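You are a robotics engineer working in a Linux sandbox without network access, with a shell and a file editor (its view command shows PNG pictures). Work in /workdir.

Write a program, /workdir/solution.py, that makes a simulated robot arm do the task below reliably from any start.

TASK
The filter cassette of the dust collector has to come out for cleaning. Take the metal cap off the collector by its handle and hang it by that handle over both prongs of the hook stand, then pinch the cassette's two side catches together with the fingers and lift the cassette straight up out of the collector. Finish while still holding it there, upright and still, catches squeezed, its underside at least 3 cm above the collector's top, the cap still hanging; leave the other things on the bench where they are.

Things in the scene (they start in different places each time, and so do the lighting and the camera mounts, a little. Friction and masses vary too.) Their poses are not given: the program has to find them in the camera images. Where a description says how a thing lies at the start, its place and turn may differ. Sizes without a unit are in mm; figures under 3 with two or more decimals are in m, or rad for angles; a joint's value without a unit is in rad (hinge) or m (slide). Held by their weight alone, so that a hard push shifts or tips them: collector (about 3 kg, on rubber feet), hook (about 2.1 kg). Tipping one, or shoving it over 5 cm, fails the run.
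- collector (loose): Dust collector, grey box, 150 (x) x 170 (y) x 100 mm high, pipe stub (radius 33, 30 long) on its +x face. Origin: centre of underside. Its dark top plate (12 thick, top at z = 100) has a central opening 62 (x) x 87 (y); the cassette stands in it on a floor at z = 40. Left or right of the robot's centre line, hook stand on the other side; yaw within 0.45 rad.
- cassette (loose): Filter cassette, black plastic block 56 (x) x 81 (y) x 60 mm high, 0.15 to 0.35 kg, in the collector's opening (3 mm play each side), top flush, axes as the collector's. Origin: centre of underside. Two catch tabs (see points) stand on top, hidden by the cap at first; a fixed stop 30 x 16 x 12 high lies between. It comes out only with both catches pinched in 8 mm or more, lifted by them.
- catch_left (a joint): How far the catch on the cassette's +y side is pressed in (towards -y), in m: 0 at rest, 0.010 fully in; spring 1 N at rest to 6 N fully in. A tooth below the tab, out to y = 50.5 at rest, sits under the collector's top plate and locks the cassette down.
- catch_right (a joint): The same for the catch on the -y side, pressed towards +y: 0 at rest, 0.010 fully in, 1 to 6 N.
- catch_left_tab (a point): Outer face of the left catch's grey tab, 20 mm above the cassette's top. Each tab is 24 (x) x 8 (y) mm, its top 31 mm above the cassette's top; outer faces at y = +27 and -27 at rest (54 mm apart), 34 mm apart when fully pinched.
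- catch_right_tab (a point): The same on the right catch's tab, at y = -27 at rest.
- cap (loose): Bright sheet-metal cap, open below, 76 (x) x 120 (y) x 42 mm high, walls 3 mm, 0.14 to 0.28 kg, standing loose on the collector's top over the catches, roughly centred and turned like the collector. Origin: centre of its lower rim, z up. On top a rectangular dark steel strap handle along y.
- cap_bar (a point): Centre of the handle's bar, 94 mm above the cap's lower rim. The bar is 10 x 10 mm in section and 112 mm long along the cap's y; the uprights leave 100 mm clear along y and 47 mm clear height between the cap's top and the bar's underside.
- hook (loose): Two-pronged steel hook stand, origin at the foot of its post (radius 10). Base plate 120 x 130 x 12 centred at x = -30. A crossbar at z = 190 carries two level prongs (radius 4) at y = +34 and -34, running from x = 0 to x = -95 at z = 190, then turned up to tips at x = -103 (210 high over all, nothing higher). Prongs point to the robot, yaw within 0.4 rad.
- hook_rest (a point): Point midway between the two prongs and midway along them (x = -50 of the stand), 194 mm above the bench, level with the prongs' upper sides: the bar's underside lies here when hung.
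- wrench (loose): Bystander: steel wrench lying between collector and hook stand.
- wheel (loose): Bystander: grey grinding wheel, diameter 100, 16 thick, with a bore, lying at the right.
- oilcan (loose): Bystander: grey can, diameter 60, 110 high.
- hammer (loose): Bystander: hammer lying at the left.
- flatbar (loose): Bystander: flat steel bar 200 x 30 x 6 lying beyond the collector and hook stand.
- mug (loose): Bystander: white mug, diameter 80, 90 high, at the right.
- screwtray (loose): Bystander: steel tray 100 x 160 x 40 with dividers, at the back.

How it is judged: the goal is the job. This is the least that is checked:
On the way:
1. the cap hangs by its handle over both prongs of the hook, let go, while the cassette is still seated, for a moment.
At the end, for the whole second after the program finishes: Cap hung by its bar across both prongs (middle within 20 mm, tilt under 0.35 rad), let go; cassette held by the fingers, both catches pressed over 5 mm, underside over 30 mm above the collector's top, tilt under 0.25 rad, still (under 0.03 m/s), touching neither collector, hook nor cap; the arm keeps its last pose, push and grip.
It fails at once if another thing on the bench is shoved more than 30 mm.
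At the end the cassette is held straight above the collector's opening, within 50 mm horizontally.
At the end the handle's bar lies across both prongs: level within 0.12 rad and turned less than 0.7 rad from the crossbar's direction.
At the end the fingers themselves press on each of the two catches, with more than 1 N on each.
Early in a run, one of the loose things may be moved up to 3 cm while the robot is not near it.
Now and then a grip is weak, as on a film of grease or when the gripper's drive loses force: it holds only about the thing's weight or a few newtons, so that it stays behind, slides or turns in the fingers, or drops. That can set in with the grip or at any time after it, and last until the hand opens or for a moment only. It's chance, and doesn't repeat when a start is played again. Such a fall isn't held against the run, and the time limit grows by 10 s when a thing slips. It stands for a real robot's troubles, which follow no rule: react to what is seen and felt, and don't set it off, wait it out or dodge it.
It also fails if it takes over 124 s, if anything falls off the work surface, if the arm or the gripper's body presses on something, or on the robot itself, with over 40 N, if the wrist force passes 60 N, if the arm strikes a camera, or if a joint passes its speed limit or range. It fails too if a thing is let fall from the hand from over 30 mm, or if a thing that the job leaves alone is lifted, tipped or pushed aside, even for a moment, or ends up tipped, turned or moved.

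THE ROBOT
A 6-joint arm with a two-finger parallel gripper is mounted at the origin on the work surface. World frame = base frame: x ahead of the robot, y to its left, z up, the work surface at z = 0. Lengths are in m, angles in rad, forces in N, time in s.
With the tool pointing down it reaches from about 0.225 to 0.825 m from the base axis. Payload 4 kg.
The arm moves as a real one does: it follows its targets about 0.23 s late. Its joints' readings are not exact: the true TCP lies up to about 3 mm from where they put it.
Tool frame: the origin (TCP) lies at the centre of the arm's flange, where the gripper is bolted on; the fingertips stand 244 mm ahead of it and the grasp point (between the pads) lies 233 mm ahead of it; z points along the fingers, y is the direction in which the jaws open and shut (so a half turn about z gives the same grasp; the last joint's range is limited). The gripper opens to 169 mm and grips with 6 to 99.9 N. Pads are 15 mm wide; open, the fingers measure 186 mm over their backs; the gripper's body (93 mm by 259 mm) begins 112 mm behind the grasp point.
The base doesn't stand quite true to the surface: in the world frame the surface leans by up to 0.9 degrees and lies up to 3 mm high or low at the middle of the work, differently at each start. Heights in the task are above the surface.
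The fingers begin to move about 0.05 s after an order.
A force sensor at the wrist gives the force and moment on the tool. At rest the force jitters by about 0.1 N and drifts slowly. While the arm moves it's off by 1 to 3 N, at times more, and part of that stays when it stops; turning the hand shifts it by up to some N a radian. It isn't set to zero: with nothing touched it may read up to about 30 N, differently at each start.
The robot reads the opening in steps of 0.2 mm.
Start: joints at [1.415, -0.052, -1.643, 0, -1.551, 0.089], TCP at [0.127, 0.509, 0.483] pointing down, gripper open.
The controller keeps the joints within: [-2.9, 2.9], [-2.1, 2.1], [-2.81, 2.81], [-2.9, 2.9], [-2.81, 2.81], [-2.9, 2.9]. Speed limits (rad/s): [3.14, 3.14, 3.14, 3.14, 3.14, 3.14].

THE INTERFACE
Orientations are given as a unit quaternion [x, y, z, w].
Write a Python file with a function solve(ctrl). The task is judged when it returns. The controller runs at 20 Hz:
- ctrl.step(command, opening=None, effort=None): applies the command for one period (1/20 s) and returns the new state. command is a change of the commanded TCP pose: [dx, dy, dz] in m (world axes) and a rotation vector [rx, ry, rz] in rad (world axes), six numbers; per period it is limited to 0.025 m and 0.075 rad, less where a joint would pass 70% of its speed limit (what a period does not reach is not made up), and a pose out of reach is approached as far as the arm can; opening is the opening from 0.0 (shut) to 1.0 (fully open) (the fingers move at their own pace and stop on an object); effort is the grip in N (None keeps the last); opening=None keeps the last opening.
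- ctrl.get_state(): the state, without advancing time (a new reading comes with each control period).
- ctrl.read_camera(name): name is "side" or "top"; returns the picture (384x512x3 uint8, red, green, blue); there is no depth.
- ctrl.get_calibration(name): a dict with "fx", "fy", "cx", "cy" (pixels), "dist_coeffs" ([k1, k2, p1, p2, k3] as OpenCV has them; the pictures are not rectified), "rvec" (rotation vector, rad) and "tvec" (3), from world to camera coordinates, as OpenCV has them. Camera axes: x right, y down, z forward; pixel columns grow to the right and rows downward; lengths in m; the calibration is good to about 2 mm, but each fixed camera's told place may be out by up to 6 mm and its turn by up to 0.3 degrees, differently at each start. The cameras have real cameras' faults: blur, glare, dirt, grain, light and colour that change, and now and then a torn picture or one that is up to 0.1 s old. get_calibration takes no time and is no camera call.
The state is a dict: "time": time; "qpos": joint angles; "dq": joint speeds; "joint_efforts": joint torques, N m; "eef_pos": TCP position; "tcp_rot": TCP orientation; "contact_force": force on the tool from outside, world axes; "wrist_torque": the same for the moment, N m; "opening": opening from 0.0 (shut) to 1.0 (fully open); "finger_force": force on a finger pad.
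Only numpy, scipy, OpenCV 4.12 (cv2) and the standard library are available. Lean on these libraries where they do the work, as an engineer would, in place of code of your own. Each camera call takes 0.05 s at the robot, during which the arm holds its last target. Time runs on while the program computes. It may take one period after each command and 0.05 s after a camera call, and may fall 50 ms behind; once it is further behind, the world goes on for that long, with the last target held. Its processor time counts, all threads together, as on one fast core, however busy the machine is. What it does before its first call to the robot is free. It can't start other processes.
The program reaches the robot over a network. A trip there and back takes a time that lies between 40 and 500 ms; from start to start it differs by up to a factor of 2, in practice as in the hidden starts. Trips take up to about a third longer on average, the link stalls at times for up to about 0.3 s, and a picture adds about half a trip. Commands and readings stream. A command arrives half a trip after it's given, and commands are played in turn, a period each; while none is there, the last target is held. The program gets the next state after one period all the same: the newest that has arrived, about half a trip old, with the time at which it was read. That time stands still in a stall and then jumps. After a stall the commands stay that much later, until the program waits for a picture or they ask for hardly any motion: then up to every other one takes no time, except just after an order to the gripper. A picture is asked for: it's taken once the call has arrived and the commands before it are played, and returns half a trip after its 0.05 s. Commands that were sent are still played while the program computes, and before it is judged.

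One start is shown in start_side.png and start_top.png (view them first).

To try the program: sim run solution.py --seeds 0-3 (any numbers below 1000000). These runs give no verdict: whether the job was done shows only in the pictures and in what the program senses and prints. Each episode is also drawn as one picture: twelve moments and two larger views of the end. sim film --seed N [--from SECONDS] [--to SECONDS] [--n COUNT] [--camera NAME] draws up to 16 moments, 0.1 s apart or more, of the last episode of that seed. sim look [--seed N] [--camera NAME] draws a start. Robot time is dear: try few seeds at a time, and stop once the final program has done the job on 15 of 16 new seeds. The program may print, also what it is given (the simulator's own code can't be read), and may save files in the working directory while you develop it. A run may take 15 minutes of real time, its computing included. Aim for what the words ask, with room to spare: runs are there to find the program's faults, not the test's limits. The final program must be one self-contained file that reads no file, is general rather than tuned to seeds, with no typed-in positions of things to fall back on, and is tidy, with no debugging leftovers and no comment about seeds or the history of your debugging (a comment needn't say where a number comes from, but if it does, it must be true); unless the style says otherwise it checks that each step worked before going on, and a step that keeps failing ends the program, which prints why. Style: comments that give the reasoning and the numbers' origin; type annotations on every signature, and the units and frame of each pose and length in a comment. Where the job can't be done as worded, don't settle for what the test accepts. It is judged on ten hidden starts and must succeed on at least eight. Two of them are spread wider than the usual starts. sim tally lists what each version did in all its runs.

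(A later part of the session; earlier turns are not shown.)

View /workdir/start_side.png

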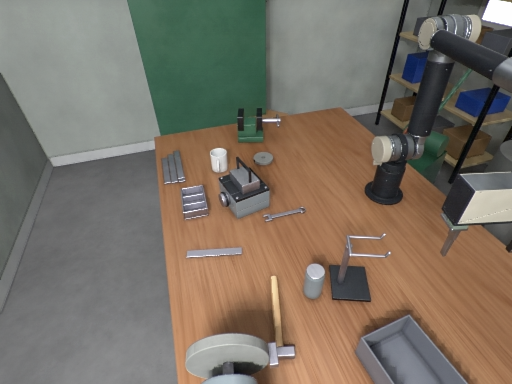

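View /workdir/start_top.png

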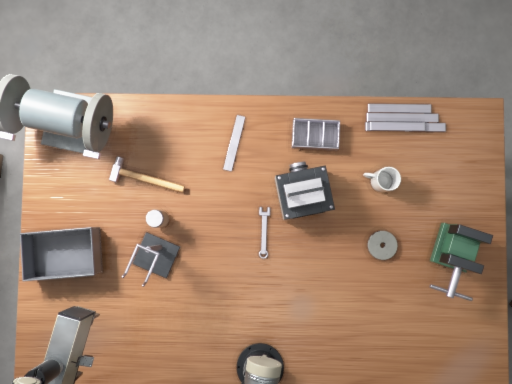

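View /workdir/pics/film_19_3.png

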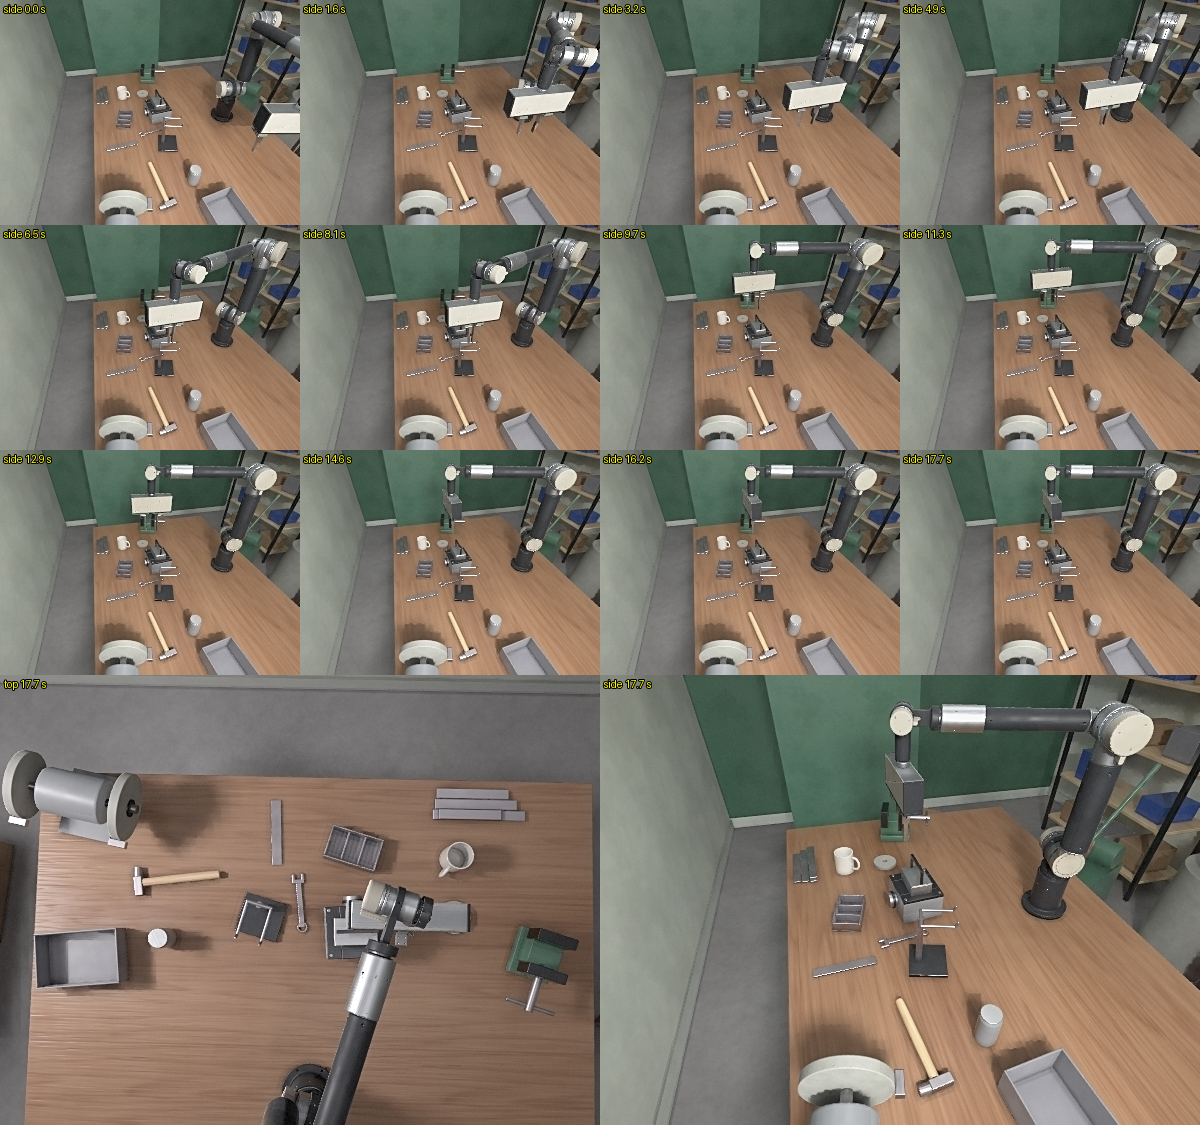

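```bash
cd /workdir/dev; cat > vis.py <<'E'
from __future__ import annotations
from dataclasses import dataclass, field
from typing import Any, Callable, Sequence
import cv2
import numpy as np
from scipy.optimize import least_squares
from scipy.spatial.transform import Rotation
cv2.setNumThreads(1)
Array = np.ndarray
MM = 1e-3

def pose(position=(0,0,0), rotvec=(0,0,0)):
    T=np.eye(4); T[:3,:3]=cv2.Rodrigues(np.asarray(rotvec,float))[0]; T[:3,3]=position
    return T
def planar(x,y,yaw,z=0.0): return pose((x,y,z),(0,0,yaw))
def apply(T,p): return p@T[:3,:3].T+T[:3,3]
def unit(v): return v/np.maximum(np.linalg.norm(v,axis=-1,keepdims=True),1e-12)

class Shape:
    def __init__(self):
        self.rows=np.zeros((0,13)); self.solids=[]
    def edge(self,a,b,n1,n2,outline):
        n=max(1,round(np.linalg.norm(b-a)/0.008))
        for u in (np.arange(n)+0.5)/n:
            self.rows=np.vstack([self.rows,np.r_[a+u*(b-a),unit(b-a),n1,n2,outline]])
    def box(self,lo,hi,outline=False,omit=()):
        c=np.array([lo,hi])*MM; self.solids.append(c); I=np.eye(3)
        for k in range(3):
            i,j=(k+1)%3,(k+2)%3
            for si in (0,1):
                for sj in (0,1):
                    if '-+'[si]+'xyz'[i] in omit or '-+'[sj]+'xyz'[j] in omit: continue
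                    a=c[0].copy(); a[i]=c[si,i]; a[j]=c[sj,j]; b=a.copy(); b[k]=c[1,k]
                    self.edge(a,b,I[i]*(2*si-1),I[j]*(2*sj-1),outline)
        return self
    def rod(self,a,b,r):
        a,b=np.array(a)*MM,np.array(b)*MM; t=unit(b-a)
        u=unit(np.cross(t,np.eye(3)[np.argmin(abs(t))])); v=np.cross(t,u)
        ring=lambda ang: np.cos(ang)*u+np.sin(ang)*v
        for ang in np.arange(12)*np.pi/6:
            self.edge(a+r*MM*ring(ang),b+r*MM*ring(ang),ring(ang-np.pi/12),ring(ang+np.pi/12),True)
        return self
    def hides(self,T,pts,eye):
        inv=np.linalg.inv(T); p=apply(inv,pts); d=apply(inv,eye)-p
        d=np.where(abs(d)<1e-9,1e-9,d); out=np.zeros(len(p),bool)
        for lo,hi in self.solids:
            a,b=(lo+0.0007-p)/d,(hi-0.0007-p)/d
            out|=np.maximum(np.minimum(a,b).max(1),0)<np.maximum(a,b).min(1)
        return out
    def visible(self,T,eye,others=()):
        r=self.rows; view=apply(np.linalg.inv(T),eye)-r[:,:3]
        f1=(view*r[:,6:9]).sum(1)>0; f2=(view*r[:,9:12]).sum(1)>0
        endon=abs((unit(view)*r[:,3:6]).sum(1))>0.9
        r=r[np.where(r[:,12]>0,f1^f2,f1|f2)&~endon]
        w=apply(T,r[:,:3]); keep=~self.hides(T,w,eye)
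        for s,To in others: keep&=~s.hides(To,w,eye)
        return r[keep,:3],r[keep,3:6]

def cap_shape(z=0):
    s=Shape().box((-38,-60,z),(38,60,z+42)).box((-5,-56,z+89),(5,56,z+99),True)
    for y in (-56,50): s.box((-5,y,z+42),(5,y+6,z+89),True,('-z','+z'))
    return s
CAP=cap_shape()
COLLECTOR=Shape().box((-75,-85,88),(75,85,100),omit=('-z',)).box((-75,-85,4),(75,85,88),omit=('+z','-z'))
CAPPED=cap_shape(100).box((-75,-85,88),(75,85,100),omit=('-z',)).box((-75,-85,4),(75,85,88),omit=('+z','-z'))
HOOK=Shape().box((-90,-65,0),(30,65,12),True).rod((0,0,12),(0,0,185),10).rod((0,-34,190),(0,34,190),4)
for y in (-34,34): HOOK.rod((0,y,190),(-95,y,190),4).rod((-95,y,190),(-103,y,206),4)

class Camera:
    def __init__(self,c):
        self.K=np.array([[c['fx'],0,c['cx']],[0,c['fy'],c['cy']],[0,0,1]])
        self.maps=cv2.initUndistortRectifyMap(self.K,np.asarray(c['dist_coeffs'],float),None,self.K,(512,384),cv2.CV_32FC1)
        self.told=pose(c['tvec'],c['rvec']); self.T=self.told
    @property
    def eye(self): return -self.T[:3,:3].T@self.T[:3,3]
    def project(self,p,T=None):
        q=apply(self.T if T is None else T,p)@self.K.T
        return q[...,:2]/q[...,2:]
    def normals(self,p,t):
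        d=unit(self.project(p+1e-3*t)-self.project(p)); return np.c_[-d[:,1],d[:,0]]

def sample(img,uv,interp=cv2.INTER_LINEAR):
    uv=uv.astype(np.float32); return cv2.remap(img,uv.reshape(len(uv),-1,2),None,interp,borderMode=cv2.BORDER_CONSTANT)

class Picture:
    def __init__(self,cam,rgb):
        self.cam=cam
        img=cv2.remap(rgb.astype(np.float32),*cam.maps,cv2.INTER_CUBIC,borderMode=cv2.BORDER_REPLICATE)
        self.img=img
        g=cv2.GaussianBlur(img,(0,0),0.6)
        gx=cv2.Scharr(g,-1,1,0)/32; gy=cv2.Scharr(g,-1,0,1)/32
        one=np.ones((1,3),np.float32)
        xx,yy,xy=(cv2.transform(a*b,one) for a,b in ((gx,gx),(gy,gy),(gx,gy)))
        self.level=cv2.GaussianBlur(np.sqrt(xx+yy),(0,0),6)+1.0
        norm=xx+yy+(1.5*self.level)**2
        self.fine=np.dstack([(xx-yy)/norm,2*xy/norm])
        self.coarse=cv2.GaussianBlur(self.fine,(0,0),1.0)
    def evidence(self,uv,n,coarse=False):
        f=sample(self.coarse if coarse else self.fine,uv)
        return f[...,0]*(n[:,:1]**2-n[:,1:]**2)+f[...,1]*(2*n[:,:1]*n[:,1:])
    def match(self,uv,n,reach):
        s=np.arange(-reach-1,reach+1.01,0.25); t=np.c_[n[:,1],-n[:,0]]
        line=uv[:,None]+s[None,:,None]*n[:,None]
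        prof=sum(sample(self.img,line+k*t[:,None],cv2.INTER_CUBIC) for k in (-1,0,1))/3
        g=np.linalg.norm(prof[:,4:]-prof[:,:-4],axis=2); s=s[2:-2]
        peak=(g[:,1:-1]>g[:,:-2])&(g[:,1:-1]>=g[:,2:])
        w=g[:,1:-1]*peak*np.exp(-0.5*(s[1:-1]/reach*1.5)**2)
        k=w.argmax(1)+1; i=np.arange(len(uv))
        a,b,c=g[i,k-1],g[i,k],g[i,k+1]
        off=s[k]+0.25*0.5*(a-c)/np.minimum(a-2*b+c,-1e-6)
        off=np.where(w.max(1)>0,off,0)
        found=uv+off[:,None]*n
        return found,np.clip(self.evidence(found[:,None],n)[:,0],0,1)*(w.max(1)>0)

def search(pics,shape,rest,xs,ys,yaws,others=(),step=0.008,tile=0.26,keep=6,stride=2):
    out=[]
    X=np.arange(xs[0],xs[1],step); Y=np.arange(ys[0],ys[1],step)
    for X0 in np.array_split(X,int(np.ceil(len(X)*step/tile))):
      for Y0 in np.array_split(Y,int(np.ceil(len(Y)*step/tile))):
        grid=np.stack(np.meshgrid(X0,Y0,[0.0]),-1).reshape(-1,3); mid=grid.mean(0)
        for yaw in yaws:
            T=planar(mid[0],mid[1],yaw)@rest; score=0
            for pic in pics:
                cam=pic.cam; p,t=shape.visible(T,cam.eye); p=apply(T,p[::stride]); t=t[::stride]@T[:3,:3].T
                a=(apply(cam.T,p)@cam.K.T).astype(np.float32); b=((grid-mid)@(cam.K@cam.T[:3,:3]).T).astype(np.float32)
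                z=a[:,2:]+b[:,2]
                uv=cv2.merge([(a[:,:1]+b[:,0])/z,(a[:,1:2]+b[:,1])/z])
                score=score+pic.evidence(uv,cam.normals(p,t),True).mean(0)/len(pics)
            k=score.argmax(); out.append((score[k],grid[k,0],grid[k,1],yaw))
    return sorted(out,reverse=True)[:keep]

def support(pics,shape,T,others=()):
    out=[]
    for pic in pics:
        p,t=shape.visible(T,pic.cam.eye,others); p=apply(T,p); t=t@T[:3,:3].T
        out.append(pic.evidence(pic.cam.project(p)[:,None],pic.cam.normals(p,t)).mean() if len(p) else 0)
    return out

def fit(pics,shape,place,x0,others=(),reaches=(3,2,1.5,1.5),sigma=None):
    x=np.array(x0,float)
    for reach in reaches:
        T=place(x); obs=[]
        for pic in pics:
            p,t=shape.visible(T,pic.cam.eye,others); w=apply(T,p)
            n=pic.cam.normals(w,t@T[:3,:3].T); uv,wt=pic.match(pic.cam.project(w),n,reach)
            obs.append((pic.cam,p,n,uv,wt))
        def res(x):
            T=place(x)
            return np.concatenate([((c.project(apply(T,p))-uv)*n).sum(1)*wt for c,p,n,uv,wt in obs])
        x=least_squares(res,x,loss='cauchy',f_scale=0.2*reach,max_nfev=6,x_scale=0.01).x
    return x

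def draw(pic,items,scale=5,half=45):
    c=np.mean([pic.cam.project(apply(T,s.rows[:,:3])).mean(0) for s,T in items],0)
    x0,y0=int(c[0])-half,int(c[1])-half
    M=np.array([[scale,0,-x0*scale],[0,scale,-y0*scale]],float)
    im=cv2.warpAffine(np.clip(pic.img[...,::-1],0,255).astype(np.uint8),M,(2*half*scale,)*2,flags=cv2.INTER_CUBIC)
    for s,T in items:
        p,t=s.visible(T,pic.cam.eye,[o for o in items if o[0] is not s])
        for u in (pic.cam.project(apply(T,p))-[x0,y0])*scale: cv2.circle(im,(int(round(u[0])),int(round(u[1]))),1,(0,255,0),-1)
    return im
E
cat > t1.py <<'E'
from vis import *
import pickle,glob,time
ims=[]
for f in sorted(glob.glob('data/seed*.pkl')):
    d=pickle.load(open(f,'rb')); t0=time.process_time()
    pics=[Picture(Camera(d['cal'][c]),d[c][0]) for c in('top','side')]
    row=[]
    for name,sh in(('col',CAPPED),('hook',HOOK)):
        c=search(pics,sh,np.eye(4),(0.3,0.8),(-0.5,0.5),np.arange(-0.6,0.61,0.1),keep=400)
        best=c[0]; nxt=[k for k in c if np.hypot(k[1]-best[1],k[2]-best[2])>0.03][0]
        pl=lambda x:planar(*x)
        xs=[fit([p],sh,pl,best[1:]) for p in pics]
        print(f[-6:-4],name,np.round(best,3),round(nxt[0],3),xs[0].round(3),((xs[1]-xs[0])*1000).round(1),[round(float(support([p],sh,pl(x))[0]),2) for p,x in zip(pics,xs)],round(time.process_time()-t0,2))
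        row+=[draw(p,[(sh,pl(x))]) for p,x in zip(pics,xs)]
    ims.append(np.hstack(row))
cv2.imwrite('/tmp/a.png',np.vstack([ims[i] for i in (0,1,11,13)]))
E
OMP_NUM_THREADS=1 OPENBLAS_NUM_THREADS=1 python3 t1.py
```

View /tmp/a.png

```text
00 col [ 0.294  0.436  0.148 -0.4  ] 0.116 [ 0.443  0.151 -0.397] [-4.4  0.6 -9.2] [0.53, 0.5] 0.62
00 hook [ 0.321  0.556 -0.092  0.2  ] 0.098 [ 0.561 -0.096  0.171] [-5.8 -0.4  9.5] [0.44, 0.5] 1.07
01 col [ 0.288  0.468 -0.132  0.4  ] 0.117 [ 0.465 -0.13   0.362] [ 3.6 -3.1 51.9] [0.52, 0.32] 0.62
01 hook [ 0.26   0.436  0.34  -0.1  ] 0.082 [ 0.433  0.342 -0.078] [  3.8 -11.5   3.6] [0.48, 0.41] 1.08
02 col [ 0.272  0.604  0.156 -0.3  ] 0.131 [ 0.608  0.159 -0.327] [ 2.1 10.2 -6.3] [0.53, 0.46] 0.62
02 hook [ 0.299  0.588 -0.116 -0.4  ] 0.104 [ 0.588 -0.114 -0.355] [1.4 4.8 3.7] [0.35, 0.46] 1.07
03 col [ 0.296  0.476 -0.124  0.1  ] 0.094 [ 0.474 -0.123  0.059] [ 0.2 13.8 -6.8] [0.51, 0.37] 0.61
03 hook [ 0.291  0.516  0.156 -0.2  ] 0.141 [ 0.521  0.152 -0.272] [ -0.7   6.  -10.7] [0.45, 0.48] 1.06
04 col [ 0.28   0.58   0.292 -0.3  ] 0.185 [ 0.578  0.29  -0.328] [ 3.  -1.7 -6.3] [0.39, 0.47] 0.62
04 hook [ 0.341  0.524 -0.252 -0.3  ] 0.137 [ 0.522 -0.251 -0.27 ] [ 7.1 -2.3  7.1] [0.51, 0.48] 1.07
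05 col [ 0.296  0.492 -0.108 -0.2  ] 0.116 [ 0.493 -0.108 -0.208] [ 5.3 12.4  6.2] [0.44, 0.5] 0.61
05 hook [ 0.361  0.66   0.244 -0.4  ] 0.113 [ 0.662  0.247 -0.365] [-0.7 -3.6 14.1] [0.47, 0.44] 1.07
06 col [ 0.327  0.612  0.308 -0.2  ] 0.12 [ 0.612  0.305 -0.162] [ 2.3  6.6 -6. ] [0.44, 0.46] 0.61
06 hook [ 0.307  0.516 -0.116 -0.2  ] 0.12 [ 0.52  -0.115 -0.134] [-1.2  2.9 -2.3] [0.42, 0.47] 1.08
07 col [ 0.29   0.508 -0.22  -0.2  ] 0.141 [ 0.51  -0.217 -0.201] [  6.   14.6 -26.8] [0.55, 0.45] 0.64
07 hook [0.362 0.62  0.212 0.3  ] 0.095 [0.619 0.209 0.262] [ 0.9 -0.2  3.7] [0.53, 0.48] 1.1
08 col [0.246 0.54  0.3   0.2  ] 0.132 [0.538 0.3   0.228] [-3.8 -4.7 17.5] [0.45, 0.4] 0.62
08 hook [ 0.34   0.604 -0.316 -0.1  ] 0.159 [ 0.604 -0.315 -0.107] [-4.8 -9.2  0.1] [0.5, 0.46] 1.06
09 col [ 0.257  0.636 -0.116  0.2  ] 0.085 [ 0.636 -0.116  0.224] [-1.1 14.  20.9] [0.44, 0.41] 0.6
09 hook [0.326 0.5   0.244 0.4  ] 0.084 [0.498 0.241 0.335] [ 0.7  6.4 18.1] [0.43, 0.49] 1.07
10 col [ 0.332  0.644  0.268 -0.3  ] 0.129 [ 0.645  0.261 -0.35 ] [ 0.5  9.5 -2.1] [0.48, 0.44] 0.61
10 hook [ 0.349  0.54  -0.18   0.3  ] 0.114 [ 0.54  -0.179  0.269] [ 1.2  4.3 17.1] [0.53, 0.47] 1.06
11 col [ 0.195  0.388  0.284 -0.4  ] 0.094 [ 0.387  0.285 -0.412] [ 7.1  5.3 50.8] [0.43, 0.14] 0.62
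11 hook [ 0.318  0.484 -0.212 -0.3  ] 0.098 [ 0.476 -0.21  -0.3  ] [14.3 -2.   4.5] [0.53, 0.48] 1.09
12 col [ 0.355  0.476 -0.116 -0.3  ] 0.107 [ 0.473 -0.116 -0.296] [ 5.7  4.6 -3.1] [0.6, 0.48] 0.62
12 hook [ 0.315  0.516  0.324 -0.3  ] 0.121 [ 0.515  0.323 -0.316] [-2.4 -4.5 13.4] [0.47, 0.53] 1.08
13 col [ 0.244  0.532 -0.124 -0.2  ] 0.142 [ 0.539 -0.121 -0.212] [-7.8  0.3 -4.7] [0.47, 0.45] 0.63
13 hook [ 0.262  0.572  0.22  -0.4  ] 0.128 [ 0.58   0.22  -0.413] [-9.1 -0.8 19.3] [0.33, 0.46] 1.08
14 col [ 0.272  0.452 -0.26   0.3  ] 0.098 [ 0.448 -0.262  0.303] [  6.4  -1.8 -27.8] [0.55, 0.3] 0.62
14 hook [0.358 0.628 0.268 0.2  ] 0.137 [0.623 0.265 0.192] [  6.   -2.3 -23. ] [0.42, 0.6] 1.05
15 col [ 0.342  0.508  0.316 -0.4  ] 0.15 [ 0.51   0.32  -0.418] [-1.4 -1.  -7.9] [0.44, 0.42] 0.63
15 hook [ 0.325  0.636 -0.132 -0.1  ] 0.106 [ 0.641 -0.134 -0.121] [-0.4  3.7 -8. ] [0.5, 0.45] 1.1
```

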